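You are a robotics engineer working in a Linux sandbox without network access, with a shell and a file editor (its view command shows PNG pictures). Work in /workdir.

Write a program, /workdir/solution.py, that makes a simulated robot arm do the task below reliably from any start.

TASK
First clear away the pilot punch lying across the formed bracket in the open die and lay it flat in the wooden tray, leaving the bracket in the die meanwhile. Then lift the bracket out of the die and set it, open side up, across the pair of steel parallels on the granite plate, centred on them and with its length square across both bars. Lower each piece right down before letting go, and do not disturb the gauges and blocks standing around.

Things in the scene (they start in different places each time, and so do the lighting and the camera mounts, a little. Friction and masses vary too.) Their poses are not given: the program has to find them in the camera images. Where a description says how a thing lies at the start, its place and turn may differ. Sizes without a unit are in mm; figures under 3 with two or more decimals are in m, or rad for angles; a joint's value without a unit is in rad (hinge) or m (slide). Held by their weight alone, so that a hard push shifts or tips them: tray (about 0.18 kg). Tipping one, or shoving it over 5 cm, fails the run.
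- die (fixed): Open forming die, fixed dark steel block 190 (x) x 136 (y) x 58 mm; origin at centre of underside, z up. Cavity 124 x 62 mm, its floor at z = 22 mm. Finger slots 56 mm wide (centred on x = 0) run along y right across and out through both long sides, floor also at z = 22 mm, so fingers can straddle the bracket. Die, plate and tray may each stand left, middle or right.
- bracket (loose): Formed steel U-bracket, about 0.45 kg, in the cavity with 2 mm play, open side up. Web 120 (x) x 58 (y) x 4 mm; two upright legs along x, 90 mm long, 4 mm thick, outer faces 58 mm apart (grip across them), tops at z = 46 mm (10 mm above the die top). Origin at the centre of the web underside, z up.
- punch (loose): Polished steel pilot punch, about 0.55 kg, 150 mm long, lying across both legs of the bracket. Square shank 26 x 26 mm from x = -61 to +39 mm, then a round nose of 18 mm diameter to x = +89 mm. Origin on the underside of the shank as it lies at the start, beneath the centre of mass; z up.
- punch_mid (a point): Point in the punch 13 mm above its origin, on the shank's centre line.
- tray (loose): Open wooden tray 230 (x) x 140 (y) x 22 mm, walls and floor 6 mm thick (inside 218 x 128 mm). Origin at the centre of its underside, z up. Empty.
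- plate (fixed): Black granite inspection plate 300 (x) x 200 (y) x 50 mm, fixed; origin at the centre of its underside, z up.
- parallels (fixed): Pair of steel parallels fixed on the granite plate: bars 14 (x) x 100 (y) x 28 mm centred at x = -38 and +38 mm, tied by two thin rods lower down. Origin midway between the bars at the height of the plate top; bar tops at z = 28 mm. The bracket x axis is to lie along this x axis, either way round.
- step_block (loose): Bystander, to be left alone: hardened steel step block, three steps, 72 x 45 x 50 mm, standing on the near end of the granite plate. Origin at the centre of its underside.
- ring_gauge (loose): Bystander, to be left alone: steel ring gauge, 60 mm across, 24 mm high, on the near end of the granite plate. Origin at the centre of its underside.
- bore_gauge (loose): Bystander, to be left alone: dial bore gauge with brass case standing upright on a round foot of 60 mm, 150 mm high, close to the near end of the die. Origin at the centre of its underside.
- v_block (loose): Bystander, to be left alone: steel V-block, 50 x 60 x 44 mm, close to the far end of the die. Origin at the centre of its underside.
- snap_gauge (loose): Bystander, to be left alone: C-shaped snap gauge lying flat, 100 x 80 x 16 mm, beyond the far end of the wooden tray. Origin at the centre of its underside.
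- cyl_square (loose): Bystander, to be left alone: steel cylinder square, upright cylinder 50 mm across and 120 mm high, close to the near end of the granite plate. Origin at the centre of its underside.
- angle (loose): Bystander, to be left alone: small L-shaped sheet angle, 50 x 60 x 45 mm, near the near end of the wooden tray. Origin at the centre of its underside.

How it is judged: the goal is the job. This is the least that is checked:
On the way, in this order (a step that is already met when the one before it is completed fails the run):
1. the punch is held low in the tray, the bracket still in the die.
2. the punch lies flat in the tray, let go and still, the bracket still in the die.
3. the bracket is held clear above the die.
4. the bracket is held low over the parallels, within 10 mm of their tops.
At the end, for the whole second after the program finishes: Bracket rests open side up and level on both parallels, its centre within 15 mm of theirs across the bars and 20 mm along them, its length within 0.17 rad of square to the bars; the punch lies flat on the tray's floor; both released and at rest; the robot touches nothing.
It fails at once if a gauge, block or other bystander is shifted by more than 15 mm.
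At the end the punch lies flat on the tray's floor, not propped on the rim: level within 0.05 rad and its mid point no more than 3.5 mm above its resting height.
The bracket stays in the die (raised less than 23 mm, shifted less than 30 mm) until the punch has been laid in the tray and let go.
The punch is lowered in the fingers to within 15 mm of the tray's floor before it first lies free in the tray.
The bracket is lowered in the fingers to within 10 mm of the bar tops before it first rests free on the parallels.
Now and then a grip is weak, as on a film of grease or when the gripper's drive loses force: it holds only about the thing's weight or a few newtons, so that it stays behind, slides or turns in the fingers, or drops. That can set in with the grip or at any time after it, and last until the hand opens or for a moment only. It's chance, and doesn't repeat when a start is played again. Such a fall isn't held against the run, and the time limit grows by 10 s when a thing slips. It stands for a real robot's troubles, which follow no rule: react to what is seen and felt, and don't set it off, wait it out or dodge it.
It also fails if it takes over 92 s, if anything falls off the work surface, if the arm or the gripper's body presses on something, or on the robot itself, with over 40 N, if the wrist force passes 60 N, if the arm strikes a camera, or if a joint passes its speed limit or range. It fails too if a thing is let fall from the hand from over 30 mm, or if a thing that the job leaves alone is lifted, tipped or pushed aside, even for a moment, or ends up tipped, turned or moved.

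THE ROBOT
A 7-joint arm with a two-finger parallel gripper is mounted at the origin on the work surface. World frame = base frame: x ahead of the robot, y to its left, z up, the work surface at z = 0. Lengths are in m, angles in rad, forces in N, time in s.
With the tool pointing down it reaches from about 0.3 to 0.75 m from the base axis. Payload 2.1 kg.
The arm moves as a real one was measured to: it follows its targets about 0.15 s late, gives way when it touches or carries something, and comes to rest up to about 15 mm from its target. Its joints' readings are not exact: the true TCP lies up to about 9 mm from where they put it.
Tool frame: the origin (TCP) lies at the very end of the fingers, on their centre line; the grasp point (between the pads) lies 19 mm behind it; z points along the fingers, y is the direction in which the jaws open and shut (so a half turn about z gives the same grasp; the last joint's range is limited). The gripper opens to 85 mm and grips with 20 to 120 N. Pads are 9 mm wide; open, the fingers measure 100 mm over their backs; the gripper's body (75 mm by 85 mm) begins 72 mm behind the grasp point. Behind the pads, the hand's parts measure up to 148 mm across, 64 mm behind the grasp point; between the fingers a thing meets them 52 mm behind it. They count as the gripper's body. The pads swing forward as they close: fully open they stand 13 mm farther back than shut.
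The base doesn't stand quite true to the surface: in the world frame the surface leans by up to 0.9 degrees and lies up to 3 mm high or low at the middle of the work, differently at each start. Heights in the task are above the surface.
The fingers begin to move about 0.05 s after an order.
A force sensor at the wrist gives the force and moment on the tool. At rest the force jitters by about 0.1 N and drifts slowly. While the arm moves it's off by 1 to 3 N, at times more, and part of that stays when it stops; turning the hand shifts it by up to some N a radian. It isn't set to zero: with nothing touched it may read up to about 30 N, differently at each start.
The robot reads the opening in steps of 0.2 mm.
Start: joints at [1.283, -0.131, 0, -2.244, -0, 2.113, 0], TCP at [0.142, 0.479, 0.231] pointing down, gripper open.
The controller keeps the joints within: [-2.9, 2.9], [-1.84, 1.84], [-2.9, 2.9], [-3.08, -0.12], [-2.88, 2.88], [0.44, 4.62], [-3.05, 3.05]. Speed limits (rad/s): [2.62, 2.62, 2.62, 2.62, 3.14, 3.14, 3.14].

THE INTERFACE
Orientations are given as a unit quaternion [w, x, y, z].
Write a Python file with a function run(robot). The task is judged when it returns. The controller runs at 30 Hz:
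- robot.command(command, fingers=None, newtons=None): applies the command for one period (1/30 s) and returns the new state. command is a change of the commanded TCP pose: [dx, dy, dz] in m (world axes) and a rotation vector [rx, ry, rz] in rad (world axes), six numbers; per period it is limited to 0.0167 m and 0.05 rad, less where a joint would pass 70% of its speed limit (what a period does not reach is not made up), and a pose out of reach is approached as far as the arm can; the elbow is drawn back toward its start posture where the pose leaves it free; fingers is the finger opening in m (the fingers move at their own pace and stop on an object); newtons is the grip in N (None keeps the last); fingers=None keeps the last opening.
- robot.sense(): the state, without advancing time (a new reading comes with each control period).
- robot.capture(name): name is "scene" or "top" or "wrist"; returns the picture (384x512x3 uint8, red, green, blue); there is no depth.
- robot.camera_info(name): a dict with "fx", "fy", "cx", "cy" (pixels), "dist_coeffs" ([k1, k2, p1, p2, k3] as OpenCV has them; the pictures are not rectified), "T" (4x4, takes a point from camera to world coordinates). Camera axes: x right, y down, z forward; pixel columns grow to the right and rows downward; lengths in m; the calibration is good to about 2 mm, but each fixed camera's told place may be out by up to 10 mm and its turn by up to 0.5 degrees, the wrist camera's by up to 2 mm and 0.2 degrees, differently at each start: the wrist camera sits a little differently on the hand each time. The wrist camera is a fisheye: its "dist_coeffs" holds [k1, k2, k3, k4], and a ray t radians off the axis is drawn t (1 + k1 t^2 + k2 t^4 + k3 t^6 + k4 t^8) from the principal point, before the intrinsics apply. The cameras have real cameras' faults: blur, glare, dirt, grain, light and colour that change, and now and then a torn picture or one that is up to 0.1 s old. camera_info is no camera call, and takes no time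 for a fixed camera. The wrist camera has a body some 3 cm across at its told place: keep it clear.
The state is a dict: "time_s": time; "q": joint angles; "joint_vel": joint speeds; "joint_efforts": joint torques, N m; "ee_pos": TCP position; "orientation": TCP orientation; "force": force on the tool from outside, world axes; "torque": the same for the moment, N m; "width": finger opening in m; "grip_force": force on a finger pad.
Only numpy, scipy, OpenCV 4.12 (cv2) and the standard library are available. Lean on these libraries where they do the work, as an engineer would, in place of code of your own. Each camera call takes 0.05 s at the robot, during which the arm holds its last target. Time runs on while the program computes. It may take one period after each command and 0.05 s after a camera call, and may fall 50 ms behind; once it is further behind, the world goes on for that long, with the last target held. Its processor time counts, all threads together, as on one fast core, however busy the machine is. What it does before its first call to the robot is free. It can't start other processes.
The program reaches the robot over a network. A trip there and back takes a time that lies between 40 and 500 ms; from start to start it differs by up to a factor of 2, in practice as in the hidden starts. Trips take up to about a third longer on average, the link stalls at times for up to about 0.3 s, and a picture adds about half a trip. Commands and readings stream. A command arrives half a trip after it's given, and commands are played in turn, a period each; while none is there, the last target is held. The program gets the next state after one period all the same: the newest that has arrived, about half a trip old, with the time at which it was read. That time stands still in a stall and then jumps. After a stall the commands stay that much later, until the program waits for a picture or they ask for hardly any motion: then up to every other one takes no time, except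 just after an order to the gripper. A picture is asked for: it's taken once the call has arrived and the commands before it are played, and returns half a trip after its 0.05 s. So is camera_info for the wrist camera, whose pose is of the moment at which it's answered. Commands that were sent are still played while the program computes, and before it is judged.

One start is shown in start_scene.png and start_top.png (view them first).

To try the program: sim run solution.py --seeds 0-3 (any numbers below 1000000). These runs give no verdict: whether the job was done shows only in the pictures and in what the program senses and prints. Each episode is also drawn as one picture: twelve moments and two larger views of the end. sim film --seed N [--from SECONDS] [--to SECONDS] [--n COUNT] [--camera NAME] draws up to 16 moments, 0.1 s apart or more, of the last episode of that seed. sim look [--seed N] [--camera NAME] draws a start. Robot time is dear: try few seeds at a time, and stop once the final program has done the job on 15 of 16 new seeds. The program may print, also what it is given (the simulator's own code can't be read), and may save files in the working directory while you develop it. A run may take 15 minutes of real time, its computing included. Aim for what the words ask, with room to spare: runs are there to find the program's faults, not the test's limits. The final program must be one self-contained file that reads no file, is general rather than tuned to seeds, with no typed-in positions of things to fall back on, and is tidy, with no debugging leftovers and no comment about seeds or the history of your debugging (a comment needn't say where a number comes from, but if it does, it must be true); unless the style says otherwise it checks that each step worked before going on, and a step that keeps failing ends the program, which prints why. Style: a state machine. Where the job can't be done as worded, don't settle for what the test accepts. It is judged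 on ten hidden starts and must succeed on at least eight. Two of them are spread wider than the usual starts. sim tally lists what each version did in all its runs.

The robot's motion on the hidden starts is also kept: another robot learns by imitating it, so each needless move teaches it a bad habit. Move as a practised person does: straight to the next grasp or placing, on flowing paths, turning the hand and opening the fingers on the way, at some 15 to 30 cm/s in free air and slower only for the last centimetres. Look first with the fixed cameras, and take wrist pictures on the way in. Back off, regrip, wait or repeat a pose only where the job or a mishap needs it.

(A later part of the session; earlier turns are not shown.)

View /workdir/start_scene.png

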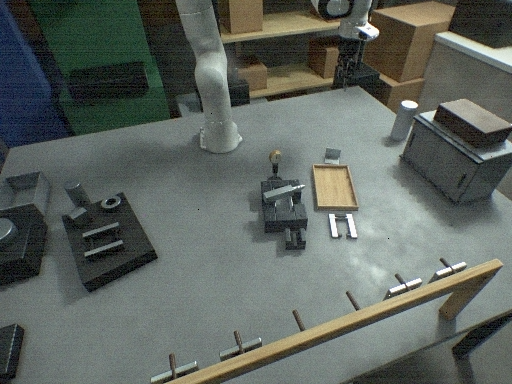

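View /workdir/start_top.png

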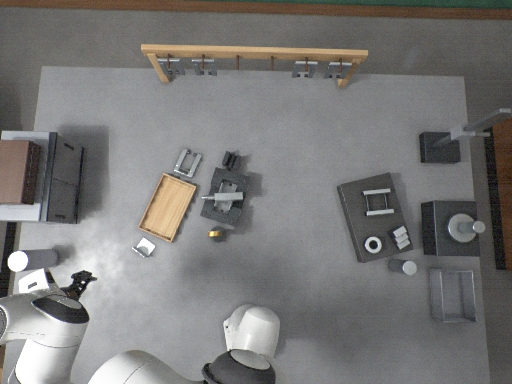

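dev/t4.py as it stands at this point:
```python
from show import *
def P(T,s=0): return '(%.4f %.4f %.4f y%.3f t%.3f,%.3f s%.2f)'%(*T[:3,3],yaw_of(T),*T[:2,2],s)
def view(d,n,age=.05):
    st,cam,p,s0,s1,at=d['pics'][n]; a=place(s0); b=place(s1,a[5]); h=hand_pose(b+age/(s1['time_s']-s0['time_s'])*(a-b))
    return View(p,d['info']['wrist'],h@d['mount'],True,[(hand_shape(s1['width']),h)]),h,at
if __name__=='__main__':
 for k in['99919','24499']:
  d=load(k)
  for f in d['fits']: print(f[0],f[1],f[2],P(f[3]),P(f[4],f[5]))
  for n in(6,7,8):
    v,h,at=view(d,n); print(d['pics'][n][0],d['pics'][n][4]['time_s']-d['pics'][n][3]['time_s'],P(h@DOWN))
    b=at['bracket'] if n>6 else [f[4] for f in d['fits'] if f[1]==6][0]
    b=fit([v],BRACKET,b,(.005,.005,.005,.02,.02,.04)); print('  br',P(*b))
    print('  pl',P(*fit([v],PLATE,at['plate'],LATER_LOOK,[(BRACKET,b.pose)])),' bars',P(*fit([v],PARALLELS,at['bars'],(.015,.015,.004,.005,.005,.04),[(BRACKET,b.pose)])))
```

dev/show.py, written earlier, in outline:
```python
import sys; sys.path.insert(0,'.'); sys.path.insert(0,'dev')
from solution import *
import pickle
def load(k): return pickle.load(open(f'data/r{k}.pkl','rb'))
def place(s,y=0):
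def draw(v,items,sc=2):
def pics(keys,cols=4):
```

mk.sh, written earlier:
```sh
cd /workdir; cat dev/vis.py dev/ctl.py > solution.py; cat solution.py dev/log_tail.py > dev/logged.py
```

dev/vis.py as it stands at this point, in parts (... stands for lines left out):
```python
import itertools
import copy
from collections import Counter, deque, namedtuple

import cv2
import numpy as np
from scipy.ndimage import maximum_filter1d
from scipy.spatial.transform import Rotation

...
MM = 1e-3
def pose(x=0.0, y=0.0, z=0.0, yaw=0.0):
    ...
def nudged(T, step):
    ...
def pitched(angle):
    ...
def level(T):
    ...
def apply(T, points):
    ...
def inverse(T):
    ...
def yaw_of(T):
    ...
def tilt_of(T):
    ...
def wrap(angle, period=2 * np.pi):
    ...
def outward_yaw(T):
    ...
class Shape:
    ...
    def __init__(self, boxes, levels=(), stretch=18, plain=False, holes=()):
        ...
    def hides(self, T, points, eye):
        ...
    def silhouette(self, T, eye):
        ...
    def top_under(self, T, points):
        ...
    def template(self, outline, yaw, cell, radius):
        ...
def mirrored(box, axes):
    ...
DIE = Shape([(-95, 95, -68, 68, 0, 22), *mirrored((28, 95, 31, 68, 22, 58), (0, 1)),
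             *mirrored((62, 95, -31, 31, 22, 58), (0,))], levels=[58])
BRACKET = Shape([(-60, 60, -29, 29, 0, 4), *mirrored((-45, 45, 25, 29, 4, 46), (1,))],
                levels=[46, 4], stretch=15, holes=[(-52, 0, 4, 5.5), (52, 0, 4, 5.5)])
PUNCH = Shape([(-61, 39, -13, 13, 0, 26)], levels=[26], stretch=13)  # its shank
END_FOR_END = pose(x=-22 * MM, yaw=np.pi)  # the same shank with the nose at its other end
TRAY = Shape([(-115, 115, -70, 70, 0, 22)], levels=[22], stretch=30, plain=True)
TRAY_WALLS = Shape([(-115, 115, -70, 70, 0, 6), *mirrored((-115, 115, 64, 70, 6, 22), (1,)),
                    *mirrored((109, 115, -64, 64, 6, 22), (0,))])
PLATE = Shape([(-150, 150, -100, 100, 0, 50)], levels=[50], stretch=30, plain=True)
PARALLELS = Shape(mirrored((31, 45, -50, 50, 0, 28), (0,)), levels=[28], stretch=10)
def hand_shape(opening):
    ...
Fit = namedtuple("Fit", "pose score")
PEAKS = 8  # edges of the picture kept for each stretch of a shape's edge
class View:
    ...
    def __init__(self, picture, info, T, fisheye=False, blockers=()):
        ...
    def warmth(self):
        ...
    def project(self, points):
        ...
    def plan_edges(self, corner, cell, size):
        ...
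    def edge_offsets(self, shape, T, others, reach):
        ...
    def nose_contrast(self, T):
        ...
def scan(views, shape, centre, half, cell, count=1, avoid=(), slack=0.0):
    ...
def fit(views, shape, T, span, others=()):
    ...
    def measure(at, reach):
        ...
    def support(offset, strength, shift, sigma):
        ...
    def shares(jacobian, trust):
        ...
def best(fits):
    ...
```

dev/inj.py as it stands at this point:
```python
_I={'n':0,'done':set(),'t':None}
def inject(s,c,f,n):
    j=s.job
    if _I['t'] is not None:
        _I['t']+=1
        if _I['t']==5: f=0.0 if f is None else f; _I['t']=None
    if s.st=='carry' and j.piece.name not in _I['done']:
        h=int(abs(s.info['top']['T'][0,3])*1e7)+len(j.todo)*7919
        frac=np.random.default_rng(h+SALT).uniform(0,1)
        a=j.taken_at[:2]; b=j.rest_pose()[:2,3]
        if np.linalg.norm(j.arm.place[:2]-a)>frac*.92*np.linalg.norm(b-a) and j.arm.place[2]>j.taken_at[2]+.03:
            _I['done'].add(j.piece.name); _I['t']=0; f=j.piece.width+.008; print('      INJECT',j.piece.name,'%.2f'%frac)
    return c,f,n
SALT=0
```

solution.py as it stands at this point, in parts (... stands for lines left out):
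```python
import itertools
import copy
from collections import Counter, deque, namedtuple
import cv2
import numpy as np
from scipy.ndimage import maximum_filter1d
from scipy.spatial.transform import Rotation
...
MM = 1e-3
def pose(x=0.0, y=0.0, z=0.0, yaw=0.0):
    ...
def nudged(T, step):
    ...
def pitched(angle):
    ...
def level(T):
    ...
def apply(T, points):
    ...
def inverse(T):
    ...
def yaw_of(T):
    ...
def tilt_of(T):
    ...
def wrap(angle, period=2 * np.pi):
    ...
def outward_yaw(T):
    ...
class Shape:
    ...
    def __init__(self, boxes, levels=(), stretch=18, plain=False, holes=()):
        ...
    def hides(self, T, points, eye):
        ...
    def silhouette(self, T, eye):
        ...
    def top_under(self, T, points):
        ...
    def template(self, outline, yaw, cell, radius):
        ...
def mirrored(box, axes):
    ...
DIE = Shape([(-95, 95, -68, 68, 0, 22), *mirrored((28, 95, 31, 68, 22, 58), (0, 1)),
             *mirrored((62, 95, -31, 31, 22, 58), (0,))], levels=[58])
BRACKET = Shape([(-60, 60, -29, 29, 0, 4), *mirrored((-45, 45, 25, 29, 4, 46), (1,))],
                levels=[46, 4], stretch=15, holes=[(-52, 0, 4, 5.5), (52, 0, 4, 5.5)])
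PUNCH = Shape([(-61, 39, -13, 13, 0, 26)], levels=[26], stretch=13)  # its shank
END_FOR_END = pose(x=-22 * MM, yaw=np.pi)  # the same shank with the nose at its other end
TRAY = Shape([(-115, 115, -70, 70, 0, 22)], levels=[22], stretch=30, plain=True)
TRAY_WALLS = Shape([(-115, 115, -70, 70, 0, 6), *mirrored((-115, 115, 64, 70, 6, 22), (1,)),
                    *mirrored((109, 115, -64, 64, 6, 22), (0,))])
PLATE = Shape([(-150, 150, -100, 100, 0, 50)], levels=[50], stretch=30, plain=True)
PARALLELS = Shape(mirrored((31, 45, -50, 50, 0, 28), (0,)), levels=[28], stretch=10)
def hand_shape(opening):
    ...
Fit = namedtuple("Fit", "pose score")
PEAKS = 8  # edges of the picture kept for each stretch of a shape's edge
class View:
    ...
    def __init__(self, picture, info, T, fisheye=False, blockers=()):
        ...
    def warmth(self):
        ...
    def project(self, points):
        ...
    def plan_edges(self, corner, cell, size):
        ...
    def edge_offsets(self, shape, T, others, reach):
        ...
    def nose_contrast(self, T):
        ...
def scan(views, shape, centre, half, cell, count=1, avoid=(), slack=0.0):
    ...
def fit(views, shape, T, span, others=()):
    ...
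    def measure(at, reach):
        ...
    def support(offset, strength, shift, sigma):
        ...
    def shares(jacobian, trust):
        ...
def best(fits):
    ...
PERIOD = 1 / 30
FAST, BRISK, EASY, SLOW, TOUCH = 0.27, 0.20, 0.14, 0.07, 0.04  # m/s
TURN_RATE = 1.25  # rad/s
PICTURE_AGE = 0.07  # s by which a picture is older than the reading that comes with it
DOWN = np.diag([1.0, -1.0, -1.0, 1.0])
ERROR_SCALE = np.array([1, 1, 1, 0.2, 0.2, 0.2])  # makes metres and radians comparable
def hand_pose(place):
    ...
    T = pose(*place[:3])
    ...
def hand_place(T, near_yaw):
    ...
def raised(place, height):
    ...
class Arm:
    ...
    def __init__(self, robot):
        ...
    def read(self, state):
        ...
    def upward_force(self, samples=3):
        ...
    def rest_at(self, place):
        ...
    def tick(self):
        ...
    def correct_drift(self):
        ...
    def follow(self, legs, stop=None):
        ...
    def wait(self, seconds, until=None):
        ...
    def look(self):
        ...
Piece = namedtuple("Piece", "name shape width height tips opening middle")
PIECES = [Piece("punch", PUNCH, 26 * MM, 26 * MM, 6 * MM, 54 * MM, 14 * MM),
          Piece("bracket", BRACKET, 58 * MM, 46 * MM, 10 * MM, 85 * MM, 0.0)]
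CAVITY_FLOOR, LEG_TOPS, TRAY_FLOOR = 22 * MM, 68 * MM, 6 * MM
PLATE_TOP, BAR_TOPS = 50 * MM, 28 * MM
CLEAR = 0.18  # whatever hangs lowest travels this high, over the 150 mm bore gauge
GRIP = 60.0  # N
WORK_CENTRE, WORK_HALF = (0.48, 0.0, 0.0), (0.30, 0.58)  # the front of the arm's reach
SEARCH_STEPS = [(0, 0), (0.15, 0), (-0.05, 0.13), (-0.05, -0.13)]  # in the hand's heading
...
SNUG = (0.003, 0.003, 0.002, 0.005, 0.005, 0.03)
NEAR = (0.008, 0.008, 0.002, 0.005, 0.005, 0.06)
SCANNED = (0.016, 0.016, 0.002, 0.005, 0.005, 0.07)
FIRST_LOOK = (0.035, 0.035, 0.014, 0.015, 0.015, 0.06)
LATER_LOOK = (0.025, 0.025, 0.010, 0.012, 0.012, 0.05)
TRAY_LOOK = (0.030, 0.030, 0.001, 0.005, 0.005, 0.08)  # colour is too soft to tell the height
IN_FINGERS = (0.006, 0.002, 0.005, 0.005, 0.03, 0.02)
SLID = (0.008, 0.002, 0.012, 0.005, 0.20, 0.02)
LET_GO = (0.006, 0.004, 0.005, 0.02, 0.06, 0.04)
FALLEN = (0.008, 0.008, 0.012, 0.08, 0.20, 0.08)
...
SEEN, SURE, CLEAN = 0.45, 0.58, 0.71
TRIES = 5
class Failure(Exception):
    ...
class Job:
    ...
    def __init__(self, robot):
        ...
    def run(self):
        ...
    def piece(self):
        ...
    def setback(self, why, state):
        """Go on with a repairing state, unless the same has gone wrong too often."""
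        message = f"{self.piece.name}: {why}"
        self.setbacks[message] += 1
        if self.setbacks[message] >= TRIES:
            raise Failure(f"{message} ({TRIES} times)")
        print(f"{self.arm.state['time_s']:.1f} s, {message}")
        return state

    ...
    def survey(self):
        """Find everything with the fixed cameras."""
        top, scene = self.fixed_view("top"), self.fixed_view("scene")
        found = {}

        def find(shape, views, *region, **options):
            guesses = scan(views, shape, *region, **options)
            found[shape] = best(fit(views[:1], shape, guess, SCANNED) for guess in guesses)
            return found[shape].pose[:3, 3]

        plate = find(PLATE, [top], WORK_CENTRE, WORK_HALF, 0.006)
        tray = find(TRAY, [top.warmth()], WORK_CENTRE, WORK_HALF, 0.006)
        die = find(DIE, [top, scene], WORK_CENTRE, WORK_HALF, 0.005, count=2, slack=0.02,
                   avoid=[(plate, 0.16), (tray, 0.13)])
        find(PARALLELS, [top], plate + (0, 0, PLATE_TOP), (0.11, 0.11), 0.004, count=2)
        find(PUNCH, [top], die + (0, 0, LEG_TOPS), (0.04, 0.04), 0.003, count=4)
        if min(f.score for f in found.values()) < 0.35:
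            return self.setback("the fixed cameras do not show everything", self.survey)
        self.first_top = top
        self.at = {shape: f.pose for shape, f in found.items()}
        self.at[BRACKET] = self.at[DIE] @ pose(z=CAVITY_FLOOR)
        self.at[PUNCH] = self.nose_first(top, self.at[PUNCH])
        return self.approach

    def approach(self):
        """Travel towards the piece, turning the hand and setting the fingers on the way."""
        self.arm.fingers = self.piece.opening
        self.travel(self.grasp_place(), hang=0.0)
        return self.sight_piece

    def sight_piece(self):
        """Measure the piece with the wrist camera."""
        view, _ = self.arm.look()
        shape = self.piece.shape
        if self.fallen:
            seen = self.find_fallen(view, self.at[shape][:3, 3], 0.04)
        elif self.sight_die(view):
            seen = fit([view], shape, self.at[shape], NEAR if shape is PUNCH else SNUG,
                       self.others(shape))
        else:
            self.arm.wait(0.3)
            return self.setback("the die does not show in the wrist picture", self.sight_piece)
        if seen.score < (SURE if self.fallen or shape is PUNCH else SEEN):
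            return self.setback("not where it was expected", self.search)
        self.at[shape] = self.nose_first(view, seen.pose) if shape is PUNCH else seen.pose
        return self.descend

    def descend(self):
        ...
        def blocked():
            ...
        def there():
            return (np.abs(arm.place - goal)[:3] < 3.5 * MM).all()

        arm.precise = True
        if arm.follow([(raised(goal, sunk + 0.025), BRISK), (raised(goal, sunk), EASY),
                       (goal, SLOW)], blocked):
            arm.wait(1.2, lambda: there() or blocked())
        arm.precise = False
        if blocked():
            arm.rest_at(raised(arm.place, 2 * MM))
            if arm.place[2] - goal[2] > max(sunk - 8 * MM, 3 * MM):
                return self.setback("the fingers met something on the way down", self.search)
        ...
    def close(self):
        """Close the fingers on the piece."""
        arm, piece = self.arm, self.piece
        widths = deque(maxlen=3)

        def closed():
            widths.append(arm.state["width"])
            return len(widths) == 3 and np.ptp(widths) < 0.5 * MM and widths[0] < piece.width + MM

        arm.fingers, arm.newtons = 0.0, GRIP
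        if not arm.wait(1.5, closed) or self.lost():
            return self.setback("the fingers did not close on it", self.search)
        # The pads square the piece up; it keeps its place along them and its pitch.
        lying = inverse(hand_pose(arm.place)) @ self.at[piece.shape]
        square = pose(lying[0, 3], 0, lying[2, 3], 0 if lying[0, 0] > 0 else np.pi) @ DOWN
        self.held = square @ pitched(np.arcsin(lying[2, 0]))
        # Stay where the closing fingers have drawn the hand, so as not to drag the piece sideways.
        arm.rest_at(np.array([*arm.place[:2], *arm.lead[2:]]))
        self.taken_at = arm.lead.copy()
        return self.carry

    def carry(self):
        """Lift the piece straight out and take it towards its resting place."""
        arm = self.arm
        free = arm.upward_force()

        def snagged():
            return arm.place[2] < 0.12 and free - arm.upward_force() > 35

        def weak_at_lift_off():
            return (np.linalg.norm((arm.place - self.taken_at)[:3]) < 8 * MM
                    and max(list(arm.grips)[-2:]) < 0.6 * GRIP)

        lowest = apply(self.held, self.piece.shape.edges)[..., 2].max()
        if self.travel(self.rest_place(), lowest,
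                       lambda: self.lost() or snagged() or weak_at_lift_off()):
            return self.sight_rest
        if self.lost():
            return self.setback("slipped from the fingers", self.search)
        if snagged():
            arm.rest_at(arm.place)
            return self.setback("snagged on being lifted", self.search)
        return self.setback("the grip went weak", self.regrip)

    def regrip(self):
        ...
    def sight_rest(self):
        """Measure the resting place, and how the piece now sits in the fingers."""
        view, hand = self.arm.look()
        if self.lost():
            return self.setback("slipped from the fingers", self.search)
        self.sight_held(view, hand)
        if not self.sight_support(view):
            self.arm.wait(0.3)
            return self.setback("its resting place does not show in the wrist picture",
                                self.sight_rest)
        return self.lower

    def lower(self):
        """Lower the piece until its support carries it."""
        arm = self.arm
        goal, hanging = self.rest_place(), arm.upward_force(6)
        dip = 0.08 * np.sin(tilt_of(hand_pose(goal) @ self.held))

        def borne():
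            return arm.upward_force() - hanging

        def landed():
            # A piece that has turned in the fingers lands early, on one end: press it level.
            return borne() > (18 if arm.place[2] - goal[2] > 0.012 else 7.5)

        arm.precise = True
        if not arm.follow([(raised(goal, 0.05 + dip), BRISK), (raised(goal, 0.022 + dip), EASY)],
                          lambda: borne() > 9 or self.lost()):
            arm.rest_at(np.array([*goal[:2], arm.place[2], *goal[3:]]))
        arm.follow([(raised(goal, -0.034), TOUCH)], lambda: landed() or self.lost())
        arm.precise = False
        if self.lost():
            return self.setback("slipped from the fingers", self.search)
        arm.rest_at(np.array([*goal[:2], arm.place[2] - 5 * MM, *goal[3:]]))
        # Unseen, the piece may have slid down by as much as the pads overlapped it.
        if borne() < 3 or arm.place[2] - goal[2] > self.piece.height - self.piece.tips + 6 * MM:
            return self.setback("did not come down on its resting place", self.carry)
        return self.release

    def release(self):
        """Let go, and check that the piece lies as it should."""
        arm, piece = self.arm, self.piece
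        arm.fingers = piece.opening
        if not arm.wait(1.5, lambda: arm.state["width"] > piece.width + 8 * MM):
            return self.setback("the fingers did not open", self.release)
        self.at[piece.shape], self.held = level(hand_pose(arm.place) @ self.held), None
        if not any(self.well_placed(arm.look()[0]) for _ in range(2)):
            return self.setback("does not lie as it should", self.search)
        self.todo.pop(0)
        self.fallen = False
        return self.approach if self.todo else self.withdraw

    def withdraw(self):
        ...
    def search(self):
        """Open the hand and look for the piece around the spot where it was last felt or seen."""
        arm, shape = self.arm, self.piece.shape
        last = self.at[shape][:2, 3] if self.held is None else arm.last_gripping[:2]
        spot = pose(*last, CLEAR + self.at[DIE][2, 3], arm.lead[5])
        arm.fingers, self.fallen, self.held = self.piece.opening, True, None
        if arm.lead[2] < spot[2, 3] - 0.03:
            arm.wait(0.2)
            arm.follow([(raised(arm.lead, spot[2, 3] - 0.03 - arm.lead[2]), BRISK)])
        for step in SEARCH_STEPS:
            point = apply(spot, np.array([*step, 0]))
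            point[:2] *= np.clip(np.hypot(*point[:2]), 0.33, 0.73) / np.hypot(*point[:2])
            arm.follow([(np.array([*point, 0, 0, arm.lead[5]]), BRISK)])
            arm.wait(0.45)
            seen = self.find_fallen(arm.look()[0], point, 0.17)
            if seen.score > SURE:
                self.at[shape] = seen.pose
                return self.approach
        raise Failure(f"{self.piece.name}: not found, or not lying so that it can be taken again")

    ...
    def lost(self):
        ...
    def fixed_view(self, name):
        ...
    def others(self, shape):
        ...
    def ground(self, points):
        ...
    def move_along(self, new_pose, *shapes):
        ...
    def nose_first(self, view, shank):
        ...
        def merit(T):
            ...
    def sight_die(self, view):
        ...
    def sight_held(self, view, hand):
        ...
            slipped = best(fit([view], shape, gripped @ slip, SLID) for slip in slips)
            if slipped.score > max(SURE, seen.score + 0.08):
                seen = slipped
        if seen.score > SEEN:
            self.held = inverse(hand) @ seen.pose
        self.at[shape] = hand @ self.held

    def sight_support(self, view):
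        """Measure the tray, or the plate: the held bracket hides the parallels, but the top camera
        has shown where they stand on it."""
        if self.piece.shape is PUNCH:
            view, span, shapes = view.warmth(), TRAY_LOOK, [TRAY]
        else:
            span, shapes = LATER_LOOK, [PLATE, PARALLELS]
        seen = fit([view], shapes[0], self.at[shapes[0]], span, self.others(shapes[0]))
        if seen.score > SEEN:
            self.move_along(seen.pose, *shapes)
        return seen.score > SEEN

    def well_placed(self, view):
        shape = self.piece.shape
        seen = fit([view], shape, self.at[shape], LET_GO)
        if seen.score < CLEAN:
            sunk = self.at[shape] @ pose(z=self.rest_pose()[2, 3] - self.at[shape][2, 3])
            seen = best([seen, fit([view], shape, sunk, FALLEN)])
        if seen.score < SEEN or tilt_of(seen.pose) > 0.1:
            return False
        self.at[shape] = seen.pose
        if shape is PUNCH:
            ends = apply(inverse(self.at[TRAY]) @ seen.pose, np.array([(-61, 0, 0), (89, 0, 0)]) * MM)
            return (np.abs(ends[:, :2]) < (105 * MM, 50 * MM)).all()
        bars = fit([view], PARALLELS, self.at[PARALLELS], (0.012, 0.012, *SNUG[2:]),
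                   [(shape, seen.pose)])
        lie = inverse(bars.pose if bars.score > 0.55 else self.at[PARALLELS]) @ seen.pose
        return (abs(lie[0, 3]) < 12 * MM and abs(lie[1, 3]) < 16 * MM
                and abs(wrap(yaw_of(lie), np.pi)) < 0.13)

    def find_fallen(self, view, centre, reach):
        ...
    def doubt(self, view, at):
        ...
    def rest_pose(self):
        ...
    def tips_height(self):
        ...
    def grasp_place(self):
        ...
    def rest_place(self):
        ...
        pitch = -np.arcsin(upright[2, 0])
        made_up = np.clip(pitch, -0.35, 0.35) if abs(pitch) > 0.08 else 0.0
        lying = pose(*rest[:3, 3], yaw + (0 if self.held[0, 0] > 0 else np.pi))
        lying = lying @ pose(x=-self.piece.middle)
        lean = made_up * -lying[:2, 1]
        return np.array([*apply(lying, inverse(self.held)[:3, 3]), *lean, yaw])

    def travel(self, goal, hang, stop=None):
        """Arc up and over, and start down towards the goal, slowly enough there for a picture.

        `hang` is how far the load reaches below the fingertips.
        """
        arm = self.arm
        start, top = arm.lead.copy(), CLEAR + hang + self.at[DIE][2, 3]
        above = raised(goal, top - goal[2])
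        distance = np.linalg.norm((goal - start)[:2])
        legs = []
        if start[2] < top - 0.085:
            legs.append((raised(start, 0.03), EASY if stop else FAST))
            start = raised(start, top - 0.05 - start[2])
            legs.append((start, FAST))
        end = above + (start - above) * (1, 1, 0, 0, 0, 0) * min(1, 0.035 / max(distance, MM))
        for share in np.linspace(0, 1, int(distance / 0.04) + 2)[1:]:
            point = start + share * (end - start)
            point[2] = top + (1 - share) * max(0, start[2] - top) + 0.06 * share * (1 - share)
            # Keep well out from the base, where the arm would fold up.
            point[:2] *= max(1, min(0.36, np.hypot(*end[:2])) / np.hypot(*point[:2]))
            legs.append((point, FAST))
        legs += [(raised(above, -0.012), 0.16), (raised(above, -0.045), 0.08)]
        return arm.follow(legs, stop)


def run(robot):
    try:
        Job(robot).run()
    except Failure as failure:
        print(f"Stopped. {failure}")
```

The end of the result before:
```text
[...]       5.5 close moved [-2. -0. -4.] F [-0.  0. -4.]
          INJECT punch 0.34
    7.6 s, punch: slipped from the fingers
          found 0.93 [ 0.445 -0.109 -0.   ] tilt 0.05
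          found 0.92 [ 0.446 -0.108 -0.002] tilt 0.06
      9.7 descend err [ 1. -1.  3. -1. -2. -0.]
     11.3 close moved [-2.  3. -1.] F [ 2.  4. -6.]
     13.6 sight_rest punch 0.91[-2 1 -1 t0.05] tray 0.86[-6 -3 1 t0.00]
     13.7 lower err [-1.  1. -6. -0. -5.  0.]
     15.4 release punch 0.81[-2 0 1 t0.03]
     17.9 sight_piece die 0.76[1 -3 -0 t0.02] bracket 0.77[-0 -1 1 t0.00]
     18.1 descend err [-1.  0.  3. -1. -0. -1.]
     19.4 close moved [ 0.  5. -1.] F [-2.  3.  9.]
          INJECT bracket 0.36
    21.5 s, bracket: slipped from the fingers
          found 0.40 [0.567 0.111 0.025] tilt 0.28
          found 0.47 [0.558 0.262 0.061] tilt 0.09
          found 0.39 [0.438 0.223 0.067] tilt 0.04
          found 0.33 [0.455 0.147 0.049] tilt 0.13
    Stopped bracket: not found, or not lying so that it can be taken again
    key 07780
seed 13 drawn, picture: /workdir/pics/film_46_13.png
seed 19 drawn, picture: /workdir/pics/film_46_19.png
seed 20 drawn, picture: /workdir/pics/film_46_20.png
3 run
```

```bash
cd /workdir; python3 - <<'E'
import sys; sys.path.insert(0,'dev')
from t4 import *
ims=[]
for k,ns in[('44582',[5]),('42995',[4,6]),('07780',[-4,-3])]:
    d=load(k)
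    if k=='44582':
        for f in d['fits']:
            if f[2]=='tray': print(f[0],P(f[3]),P(f[4],f[5]))
        top=View(d['pics'][0][2],d['info']['top'],d['info']['top']['T']); ims.append(draw(top,[(TRAY,d['fits'][1][4])])[100:700,212:812])
    for n in ns:
        v,h,at=view(d,n); ims.append(draw(v,[(TRAY,at['tray'])])[30:630,212:812])
cv2.imwrite('pics/a.png',np.vstack([np.hstack(ims[r:r+3]) for r in range(0,len(ims),3)])[:,:,::-1])
E
python3 dev/show.py l 42995 9.9 10.9 2; python3 dev/show.py l 07780 4.7 6.6 2
```

View /workdir/pics/a.png

```text
survey (0.4500 0.0540 0.0000 y-0.087 t0.000,0.000 s0.00) (0.4491 0.0553 0.0004 y-0.060 t-0.000,-0.000 s0.80)
sight_rest (0.4462 0.0377 0.0012 y-0.060 t-0.000,-0.000 s0.00) (0.4595 0.0371 0.0012 y0.076 t-0.000,-0.000 s0.30)
sight_rest (0.4462 0.0377 0.0012 y-0.060 t-0.000,-0.000 s0.00) (0.4596 0.0385 0.0012 y0.051 t-0.000,-0.000 s0.28)
sight_rest (0.4462 0.0377 0.0012 y-0.060 t-0.000,-0.000 s0.00) (0.4597 0.0388 0.0012 y0.057 t0.000,-0.000 s0.28)
sight_rest (0.4462 0.0377 0.0012 y-0.060 t-0.000,-0.000 s0.00) (0.4598 0.0391 0.0012 y0.061 t-0.000,-0.000 s0.29)
sight_rest (0.4462 0.0377 0.0012 y-0.060 t-0.000,-0.000 s0.00) (0.4597 0.0386 0.0012 y0.053 t-0.000,-0.000 s0.27)
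9.93 descend  [ 0.618 -0.104  0.029] v0.11 [ 1. -1. 13. -4.  6. -1.] [-0.  2. -0.] [ 0.  10.7  3. ] w54.1 g0
10.00 descend  [ 0.618 -0.103  0.023] v0.08 [ 1. -1. 10. -4.  5.  0.] [-0.  2. -0.] [-0.6 11.1  2.6] w54.1 g0
10.07 descend  [ 0.618 -0.103  0.018] v0.06 [ 1. -0.  8. -3.  4.  1.] [-0.  3. -0.] [-0.6 11.6  2.5] w54.1 g0
10.13 descend  [ 0.617 -0.103  0.015] v0.05 [ 0. -0.  6. -2.  2.  1.] [-0.  3. -0.] [ 0.  10.5  2.4] w54.1 g0
10.20 descend  [ 0.617 -0.103  0.012] v0.04 [-0.  0.  4. -1.  1.  1.] [-0.  3. -0.] [ 0.  11.3  2.4] w54.1 g0
10.26 close    [ 0.617 -0.103  0.011] v0.02 [-0.  0.  2.  0.  1.  1.] [-0.  3. -0.] [ 0.  11.2  2.9] w54.1 g0
10.33 close    [ 0.616 -0.102  0.01 ] v0.01 [-1.  1.  1.  2.  1.  1.] [-0.  3. -0.] [-0.6 10.5  2.3] w53.4 g0
10.40 close    [ 0.616 -0.102  0.009] v0.00 [-1.  1.  1.  3.  1.  0.] [-0.  3. -0.] [-0.2 11.   2.7] w44.3 g0
10.47 close    [ 0.617 -0.103  0.01 ] v0.03 [-0.  0.  1.  4. -1. -1.] [-0.  3. -0.] [ 0.3 10.5  4.6] w34.4 g0
10.53 close    [ 0.617 -0.103  0.011] v0.02 [ 0.  0.  2.  5. -3. -2.] [-0.  3. -0.] [ 0.9 10.9 -0.2] w29.0 g61
10.59 close    [ 0.617 -0.103  0.01 ] v0.00 [ 0.  0.  2.  5. -3. -2.] [-0.  3. -0.] [-0.7 10.4  6.4] w29.0 g62
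10.66 close    [ 0.617 -0.103  0.01 ] v0.00 [ 0.  0.  2.  6. -3. -2.] [-0.  3. -0.] [-1.4 10.1  7.8] w29.0 g62
10.72 close    [ 0.617 -0.103  0.01 ] v0.00 [ 0.  0.  2.  6. -3. -2.] [-0.  3. -0.] [-1.5 10.3  8.9] w29.0 g63
10.80 close    [ 0.617 -0.103  0.01 ] v0.00 [ 0.  0.  2.  7. -4. -3.] [-0.  3. -0.] [-1.5 10.1  8.5] w29.0 g63
10.87 close    [ 0.617 -0.103  0.01 ] v0.00 [ 0.  0.  2.  8. -4. -3.] [-0.  3. -0.] [-1.6  9.8  8.9] w29.0 g63
10.88 close    [ 0.617 -0.103  0.01 ] v0.00 [ 0.  0.  2.  8. -4. -3.] [-0.  3. -0.] [-1.5 10.   8.7] w29.0 g63
4.75 close    [ 0.464 -0.     0.077] v0.01 [ 0. -1.  0. -5.  6. -0.] [-1. -0. -0.] [ 3.9 -1.2  1.1] w46.7 g0
4.82 close    [ 0.464 -0.     0.077] v0.00 [-0. -1. -0. -4.  6. -0.] [-1. -0. -0.] [ 4.5 -1.2  1. ] w36.9 g0
4.88 close    [ 0.464 -0.001  0.077] v0.00 [-0. -1. -0. -3.  7. -0.] [-1. -0. -0.] [ 4.1 -1.   1.2] w26.8 g0
4.95 close    [ 0.464 -0.     0.077] v0.00 [ 0. -1.  0. -3.  5. -0.] [-1. -0. -0.] [ 4.7 -0.8 -1. ] w23.4 g61
5.03 carry    [ 0.464 -0.     0.077] v0.00 [-0. -0. -0. -2.  5. -0.] [-1. -0. -0.] [ 3.5 -1.6  5.1] w23.4 g62
5.08 carry    [ 0.464 -0.     0.077] v0.00 [ 0. -0. -3. -2.  5. -0.] [-1. -0. -0.] [ 4.4 -1.5  6. ] w23.4 g61
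5.15 carry    [ 0.464 -0.     0.077] v0.00 [ 0. -0. -7. -2.  5. -1.] [-1. -0. -0.] [ 5.7 -0.7  1.3] w23.9 g52
5.22 carry    [ 0.464 -0.001  0.077] v0.00 [ -0.  -0. -13.  -1.   6.  -1.] [-0. -0. -0.] [ 4.3 -0.7  2.6] w25.3 g17
5.28 regrip   [ 0.464 -0.     0.077] v0.00 [-0. -0.  0. -1.  5. -1.] [-0. -0. -0.] [ 4.4 -1.3  0.3] w25.3 g14
5.35 regrip   [ 0.464 -0.     0.077] v0.01 [ 0.  0.  1. -0.  5. -1.] [-0. -0. -0.] [ 3.8 -2.1 -0.4] w25.3 g14
5.42 regrip   [ 0.464 -0.     0.077] v0.01 [-0.  0.  1.  0.  5. -1.] [-0. -0. -0.] [ 3.5 -1.1  0.9] w33.7 g0
5.48 regrip   [ 0.462 -0.     0.077] v0.02 [-1.  0. -0.  1.  7. -1.] [-0. -0. -0.] [ 3.3 -1.8  1.4] w42.6 g0
5.55 close    [ 0.462 -0.     0.076] v0.01 [-2.  0. -1.  1.  9. -1.] [-0. -0. -0.] [ 3.6 -1.5  1.3] w52.4 g0
5.62 close    [ 0.461 -0.     0.076] v0.00 [-3.  0. -1.  1. 10. -1.] [-0. -0. -0.] [ 4.  -1.1  1.2] w50.4 g0
5.68 close    [ 0.461 -0.     0.076] v0.00 [-3.  0. -1.  1. 10. -1.] [-0. -0. -0.] [ 4.  -1.3  1.2] w41.8 g0
5.76 close    [ 0.461 -0.     0.076] v0.00 [-3.  0. -1.  1. 10. -1.] [-0. -0. -0.] [ 6.7 -1.1  0.9] w30.5 g3
5.82 close    [0.462 0.    0.076] v0.02 [-2.  0. -0.  2.  7. -1.] [-0. -0. -0.] [ 4.6 -0.9 -0.5] w23.4 g61
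5.89 close    [0.462 0.    0.076] v0.00 [-2.  0. -0.  2.  7. -2.] [-0. -0. -0.] [ 4.1 -1.4  2.1] w23.4 g61
5.95 carry    [0.462 0.    0.076] v0.00 [-0.  0. -2.  2.  7. -2.] [-0. -0. -0.] [ 4.1 -1.6  4. ] w23.4 g61
6.02 carry    [0.462 0.    0.076] v0.00 [-0.  0. -5.  3.  7. -2.] [-0. -0. -0.] [ 3.6 -1.8  4.2] w23.4 g62
6.08 carry    [0.462 0.    0.076] v0.00 [ -0.   0. -10.   3.   7.  -2.] [-0. -0. -0.] [ 3.7 -1.9  4.8] w23.4 g62
6.16 carry    [0.462 0.    0.077] v0.00 [  0.   0. -18.   3.   7.  -2.] [-0. -0. -0.] [ 4.2 -1.9  1.1] w23.4 g61
6.22 carry    [0.462 0.    0.077] v0.00 [  0.   0. -29.   3.   7.  -2.] [-0. -0. -0.] [ 4.3 -1.9 -2.6] w23.4 g61
6.29 carry    [0.461 0.001 0.077] v0.02 [ -0.   2. -42.   4.   9.   8.] [-0. -0. -0.] [ 3.8 -1.  -4.9] w23.4 g61
6.35 carry    [0.46  0.002 0.08 ] v0.06 [ -1.   6. -54.   6.  13.  33.] [-0. -0. -0.] [ 3.4 -1.1 -5.9] w23.4 g61
6.42 carry    [0.46  0.003 0.088] v0.14 [ -1.  12. -62.  10.  17.  71.] [-0. -0. -0.] [ 3.6 -0.6 -6.3] w23.4 g61
6.48 carry    [0.46  0.003 0.099] v0.20 [  1.  19. -67.  12.  18. 117.] [-0. -0. -0.] [ 3.5 -2.1 -6.9] w23.4 g61
6.56 carry    [0.461 0.001 0.117] v0.26 [  3.  26. -61.  15.  15. 165.] [-0. -0. -0.] [ 4.1 -2.4 -7.6] w23.4 g61
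```

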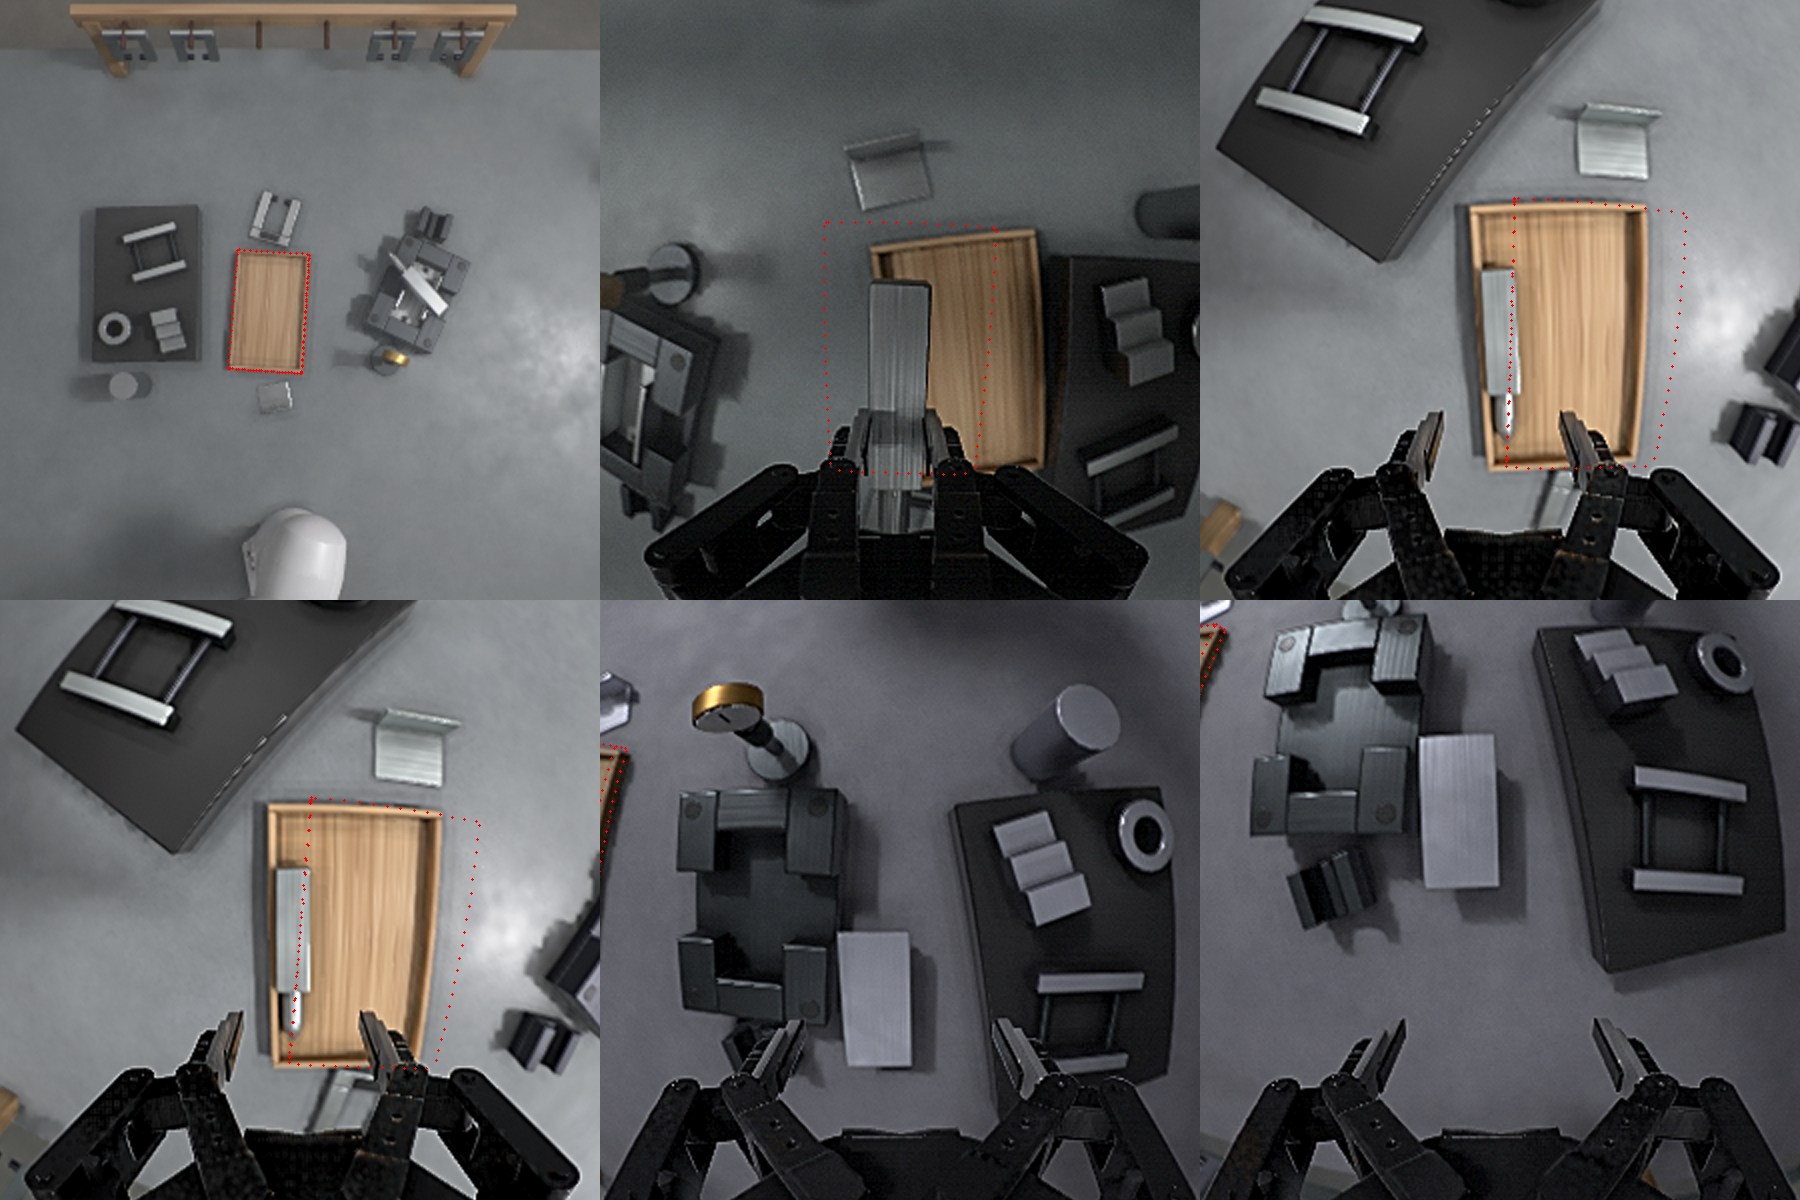

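```bash
cd /workdir; python3 - <<'E'
s=open('dev/ctl.py').read()
a=s.index("    def sight_support(self"); b=s.index("    def well_placed(self")
s=s[:a]+'''    def sight_tray(self, view):
        """Measure the tray by its colour. A fallen piece may have knocked it well aside."""
        view, others = view.warmth(), self.others(TRAY)
        seen = fit([view], TRAY, self.at[TRAY], TRAY_LOOK, others)
        if self.fallen or seen.score < SURE:
            guesses = scan([view], TRAY, self.at[TRAY][:3, 3], (0.08, 0.08), 0.005, 2)
            seen = best([seen, *(fit([view], TRAY, guess, TRAY_LOOK, others) for guess in guesses)])
        if seen.score > SEEN:
            self.move_along(seen.pose, TRAY)
        return seen.score > SEEN

    def sight_parallels(self, view):
        """The held bracket hides them: measure the plate, on which the top camera has placed them."""
        seen = fit([view], PLATE, self.at[PLATE], LATER_LOOK, self.others(PLATE))
        if seen.score > SEEN:
            self.move_along(seen.pose, PLATE, PARALLELS)
        return seen.score > SEEN

'''+s[b:]
s=s.replace("""        if not self.sight_support(view):
""","""        sight_support = self.sight_tray if self.piece.shape is PUNCH else self.sight_parallels
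        if not sight_support(view):
""")
s=s.replace("""            seen = self.find_fallen(arm.look()[0], point, 0.17)
""","""            view, _ = arm.look()
            if np.linalg.norm((point - self.at[TRAY][:3, 3])[:2]) < 0.18:
                self.sight_tray(view)
            seen = self.find_fallen(view, point, 0.17)
""")
s=s.replace("self.at[shape] = seen.pose\n                return self.approach","self.at[shape] = seen.pose\n                return self.approach")
s=s.replace("""        self.arm.fingers = self.piece.opening
        self.travel(self.grasp_place(), hang=0.0)""","""        self.travel(self.grasp_place(), hang=0.0, fingers=self.piece.opening)""")
a=s.index("    def travel(self"); b=s.index("def run(robot)")
s=s[:a]+'''    def travel(self, goal, hang, stop=None, fingers=None):
        """Arc up and over, and start down towards the goal, slowly enough there for a picture.

        `hang` is how far the load reaches below the fingertips. False if `stop` came true.
        """
        arm = self.arm
        top = CLEAR + hang + self.at[DIE][2, 3]
        if arm.lead[2] < top - 0.085:
            rise = [(raised(arm.lead, 0.03), EASY if self.held is not None else FAST),
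                    (raised(arm.lead, top - 0.05 - arm.lead[2]), FAST)]
            if not arm.follow(rise, stop):
                return False
        arm.fingers = fingers
        start, above = arm.lead.copy(), raised(goal, top - goal[2])
        distance = np.linalg.norm((goal - start)[:2])
        end = above + (start - above) * (1, 1, 0, 0, 0, 0) * min(1, 0.035 / max(distance, MM))
        legs = []
        for share in np.linspace(0, 1, int(distance / 0.04) + 2)[1:]:
            point = start + share * (end - start)
            point[2] = top + (1 - share) * max(0, start[2] - top) + 0.06 * share * (1 - share)
            # Keep well out from the base, where the arm would fold up.
            point[:2] *= max(1, min(0.36, np.hypot(*end[:2])) / np.hypot(*point[:2]))
            legs.append((point, FAST))
        legs += [(raised(above, -0.012), 0.16), (raised(above, -0.045), 0.08)]
        return arm.follow(legs, stop)


'''+s[b:]
s=s.replace('message = f"{self.piece.name}: {why}"','message = why.format(self.piece.name)')
for o,n in [("not where it was expected","the {} is not where it was expected"),("the fingers met something on the way down","the fingers met something beside the {}"),("the fingers did not close on it","the fingers did not close on the {}"),('"slipped from the fingers"','"the {} slipped from the fingers"'),("snagged on being lifted","the {} snagged on being lifted"),("the grip went weak","the grip on the {} went weak"),("its resting place does not show in the wrist picture","the {}'s resting place does not show"),("did not come down on its resting place","the {} did not come down on its resting place"),("the fingers did not open","the fingers did not let go of the {}"),('"does not lie as it should"','"the {} does not lie as it should"'),('f"{self.piece.name}: not found, or not lying so that it can be taken again"','f"the {self.piece.name} is not to be found lying so that it can be taken"'),("Stopped. {failure}","Stopped: {failure}")]:
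    assert o in s,o; s=s.replace(o,n)
s=s.replace('''does not show",
                                self.sight_rest)''','''does not show", self.sight_rest)''')
s=s.replace("count=2, slack","count=3, slack")
open('dev/ctl.py','w').write(s)
s=open('dev/vis.py').read()
s='''"""Lay the pilot punch in the tray, then set the formed bracket on the parallels.

Things are found by fitting box models of them to the edges in the pictures: first in the fixed
cameras, then, on the way in, in the wrist camera. Each piece is lowered until the wrist feels it
land. `Job` is the state machine, `Arm` moves the hand. Lengths are in m unless marked.
"""
'''+s.replace("import itertools\nimport copy","import copy\nimport itertools")
open('dev/vis.py','w').write(s)
E
sed -i "s/if s.st=='carry' and j.piece.name not in/if s.st=='carry' and j.piece.name=='punch' and j.piece.name not in/" dev/inj.py
sh dev/mk.sh; sim run dev/injected.py --seeds 13,19 | grep -v 'survey';  sim run dev/logged.py --seeds 6,21 | grep -v 'survey'
cat > dev/plot.py <<'E'
from show import *
im=np.full((300*len(sys.argv[1:]),1600,3),255,np.uint8)
for r,k in enumerate(sys.argv[1:]):
    L=load(k)['log']; t=np.array([l[3]['time_s'] for l in L]); p=np.array([l[3]['ee_pos'] for l in L]); m=np.r_[True,np.diff(t)>0]; t=t[m];p=p[m]; w=np.array([l[3]['width'] for l in L])[m]
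    v=np.linalg.norm(np.gradient(p,t,axis=0),axis=1)
    for y in(0,.1,.2,.3): cv2.line(im,(0,int(r*300+290-y*800)),(1600,int(r*300+290-y*800)),(210,210,210))
    for y,c in[(v,(0,0,255)),(p[:,2],(255,0,0)),(w,(0,160,0))]: cv2.polylines(im,[np.column_stack([t*65,r*300+290-y*800]).astype(np.int32)],False,c,1,cv2.LINE_AA)
cv2.imwrite('pics/a.png',im)
E
```

```text
seed 13: ran (26.63 s, 1.22 s of it while the program computed)
  peaks (forces smoothed over 0.04 s; joint_speed as a share of its limit): {'wrist_N': 14.48, 'joint_speed': 0.33}
  printed:
      2.8 sight_piece die 0.75[1 -9 -1 t0.01] punch 0.75[-1 3 1 t0.00]
      2.9 descend err [ 1.  1.  3. -5. -0. -0.]
      3.8 close moved [-1. -0. -3.] F [ 1. -0.  5.]
          INJECT punch 0.56
    6.0 s, the punch slipped from the fingers
          found 0.82 [ 0.608 -0.091  0.006] tilt 0.05
          found 0.87 [ 0.606 -0.09   0.004] tilt 0.06
      9.0 descend err [ 1. -1.  2. -5.  4. -0.]
     10.2 close moved [ 1. -0. -2.] F [ 0. -1.  3.]
     12.1 sight_rest punch 0.77[-0 -0 -1 t0.04] tray 0.80[0 -3 1 t0.00] tray 0.81[0 -3 1 t0.00] tray 0.81[25 7 1 t0.00]
     12.2 lower err [-1. -1. -3. -4. -4. -5.]
     14.1 release punch 0.72[-1 0 -3 t0.01]
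     17.0 sight_piece die 0.84[-0 0 4 t0.00] bracket 0.79[1 0 1 t0.00]
     17.1 descend err [-0. -1.  3. -0. -2. -1.]
     18.5 close moved [ 0. -1. -2.] F [ 1. -1. -2.]
     22.1 sight_rest bracket 0.82[-2 1 -1 t0.01] plate 0.90[-2 4 -2 t0.00]
     22.5 lower err [ 1. -0.  6. -3. -1. -1.]
     23.7 release bracket 0.79[1 -0 4 t0.01] bars 0.63[-3 -7 3 t0.00]
    Done: the punch is in the tray and the bracket on the parallels.
    key 42995
    END off [ 4.7  6.6 28.3] yaw -0.008 0.77 0.85
seed 19: ran (30.64 s, 1.69 s of it while the program computed)
  peaks (forces smoothed over 0.04 s; joint_speed as a share of its limit): {'wrist_N': 16.84, 'joint_speed': 0.43}
  printed:
      4.3 sight_piece die 0.73[-3 -17 2 t0.00] punch 0.85[-0 1 -1 t0.00]
      4.6 descend err [ 1.  1.  3. -3.  6.  1.]
      5.5 close moved [ 0.  0. -3.] F [0. 0. 2.]
          INJECT punch 0.28
    7.4 s, the punch slipped from the fingers
          found 0.55 [ 0.476 -0.223  0.041] tilt 0.15
          found 0.54 [ 0.482 -0.24   0.012] tilt 0.15
          found 0.77 [0.437 0.063 0.007] tilt 0.06
          found 0.86 [0.438 0.066 0.   ] tilt 0.05
     13.8 descend err [-1.  1.  3.  7.  2. -5.]
     15.4 close moved [ 1.  1. -0.] F [-0.  2.  3.]
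     17.2 sight_rest punch 0.85[-5 -2 0 t0.06] tray 0.93[-0 1 0 t0.00] tray 0.93[-0 1 0 t0.00] tray 0.93[35 1 0 t0.00]
     17.4 lower err [-1.  1. -8.  3. -6.  0.]
     19.3 release punch 0.82[-0 1 4 t0.01]
     21.8 sight_piece die 0.76[-1 -2 1 t0.00] bracket 0.88[1 -0 -1 t0.00]
     22.0 descend err [-1.  1.  3.  1. -1.  1.]
     23.3 close moved [ 0.  0. -2.] F [-3.  1. 11.]
     26.6 sight_rest bracket 0.80[-0 -1 -2 t0.02] plate 0.82[10 3 -3 t0.01]
     26.9 lower err [ 3.  1.  6. -2. -6. -0.]
     28.0 release bracket 0.81[1 1 4 t0.02] bars 0.67[-2 1 3 t0.00]
    Done: the punch is in the tray and the bracket on the parallels.
    key 44582
    END off [ 5.4 -2.2 28.5] yaw -0.004 0.88 0.88
seed 13 drawn, picture: /workdir/pics/film_48_13.png
seed 19 drawn, picture: /workdir/pics/film_48_19.png
2 run
seed 6: ran (21.3 s, 0.55 s of it while the program computed)
  peaks (forces smoothed over 0.04 s; joint_speed as a share of its limit): {'wrist_N': 9.8, 'joint_speed': 0.25}
  printed:
      2.6 sight_piece die 0.71[10 6 4 t0.01] punch 0.79[0 1 0 t0.00]
      2.9 descend err [-0. -0.  3. -4. -1. -0.]
      3.8 close moved [ 1.  1. -2.] F [ 1. -2.  2.]
      7.4 sight_rest punch 0.87[-1 -0 2 t0.02] tray 0.87[-4 -11 0 t0.00]
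      7.5 lower err [-0.  1. -1.  4. -6. -1.]
      9.1 release punch 0.75[-1 0 1 t0.00]
     12.7 sight_piece die 0.72[5 -6 0 t0.00] bracket 0.63[1 0 2 t0.00]
     12.9 descend err [-1. -1.  2. -1. -1. -1.]
     14.2 close moved [ 1.  2. -1.] F [-0.  0. -3.]
     17.2 sight_rest bracket 0.84[-4 -0 1 t0.03] plate 0.86[-3 -7 -5 t0.00]
     17.6 lower err [ 3.  0.  6. -3. -2. -1.]
     18.6 release bracket 0.77[2 0 4 t0.01] bars 0.71[2 -2 3 t0.00]
    Done: the punch is in the tray and the bracket on the parallels.
    key 77189
    END off [ 2.7  2.1 28.6] yaw 0.011 0.77 0.85
seed 21: ran (20.89 s, 0.51 s of it while the program computed)
  peaks (forces smoothed over 0.04 s; joint_speed as a share of its limit): {'wrist_N': 12.6, 'joint_speed': 0.27}
  printed:
      2.4 sight_piece die 0.72[-1 -11 3 t0.00] punch 0.86[1 1 -1 t0.00]
      2.6 descend err [-0.  0.  3. -5. -4.  3.]
      3.5 close moved [ 0.  0. -2.] F [ 0. -0.  4.]
      7.2 sight_rest punch 0.94[0 -0 0 t0.03] tray 0.84[-4 -6 1 t0.00]
      7.3 lower err [ 1.  1.  1.  5. -7. -3.]
      8.8 release punch 0.66[1 -1 -1 t0.00] punch 0.67[1 -1 -2 t0.01]
     12.6 sight_piece die 0.78[0 0 2 t0.00] bracket 0.83[-0 0 -0 t0.00]
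     12.8 descend err [-1. -1.  3. -2. -1. -1.]
     14.1 close moved [ 1.  0. -2.] F [ 1.  2. -4.]
     16.9 sight_rest bracket 0.87[-3 -0 -1 t0.02] plate 0.81[1 -4 -4 t0.00]
     17.1 lower err [ 3. -0.  5. -2. -4. -0.]
     18.2 release bracket 0.84[2 -1 4 t0.03] bars 0.70[-2 1 4 t0.00]
    Done: the punch is in the tray and the bracket on the parallels.
    key 73261
    END off [ 6.2 -1.5 28.8] yaw 0.002 0.91 0.90
seed 6 drawn, picture: /workdir/pics/film_50_6.png
seed 21 drawn, picture: /workdir/pics/film_50_21.png
2 run
```

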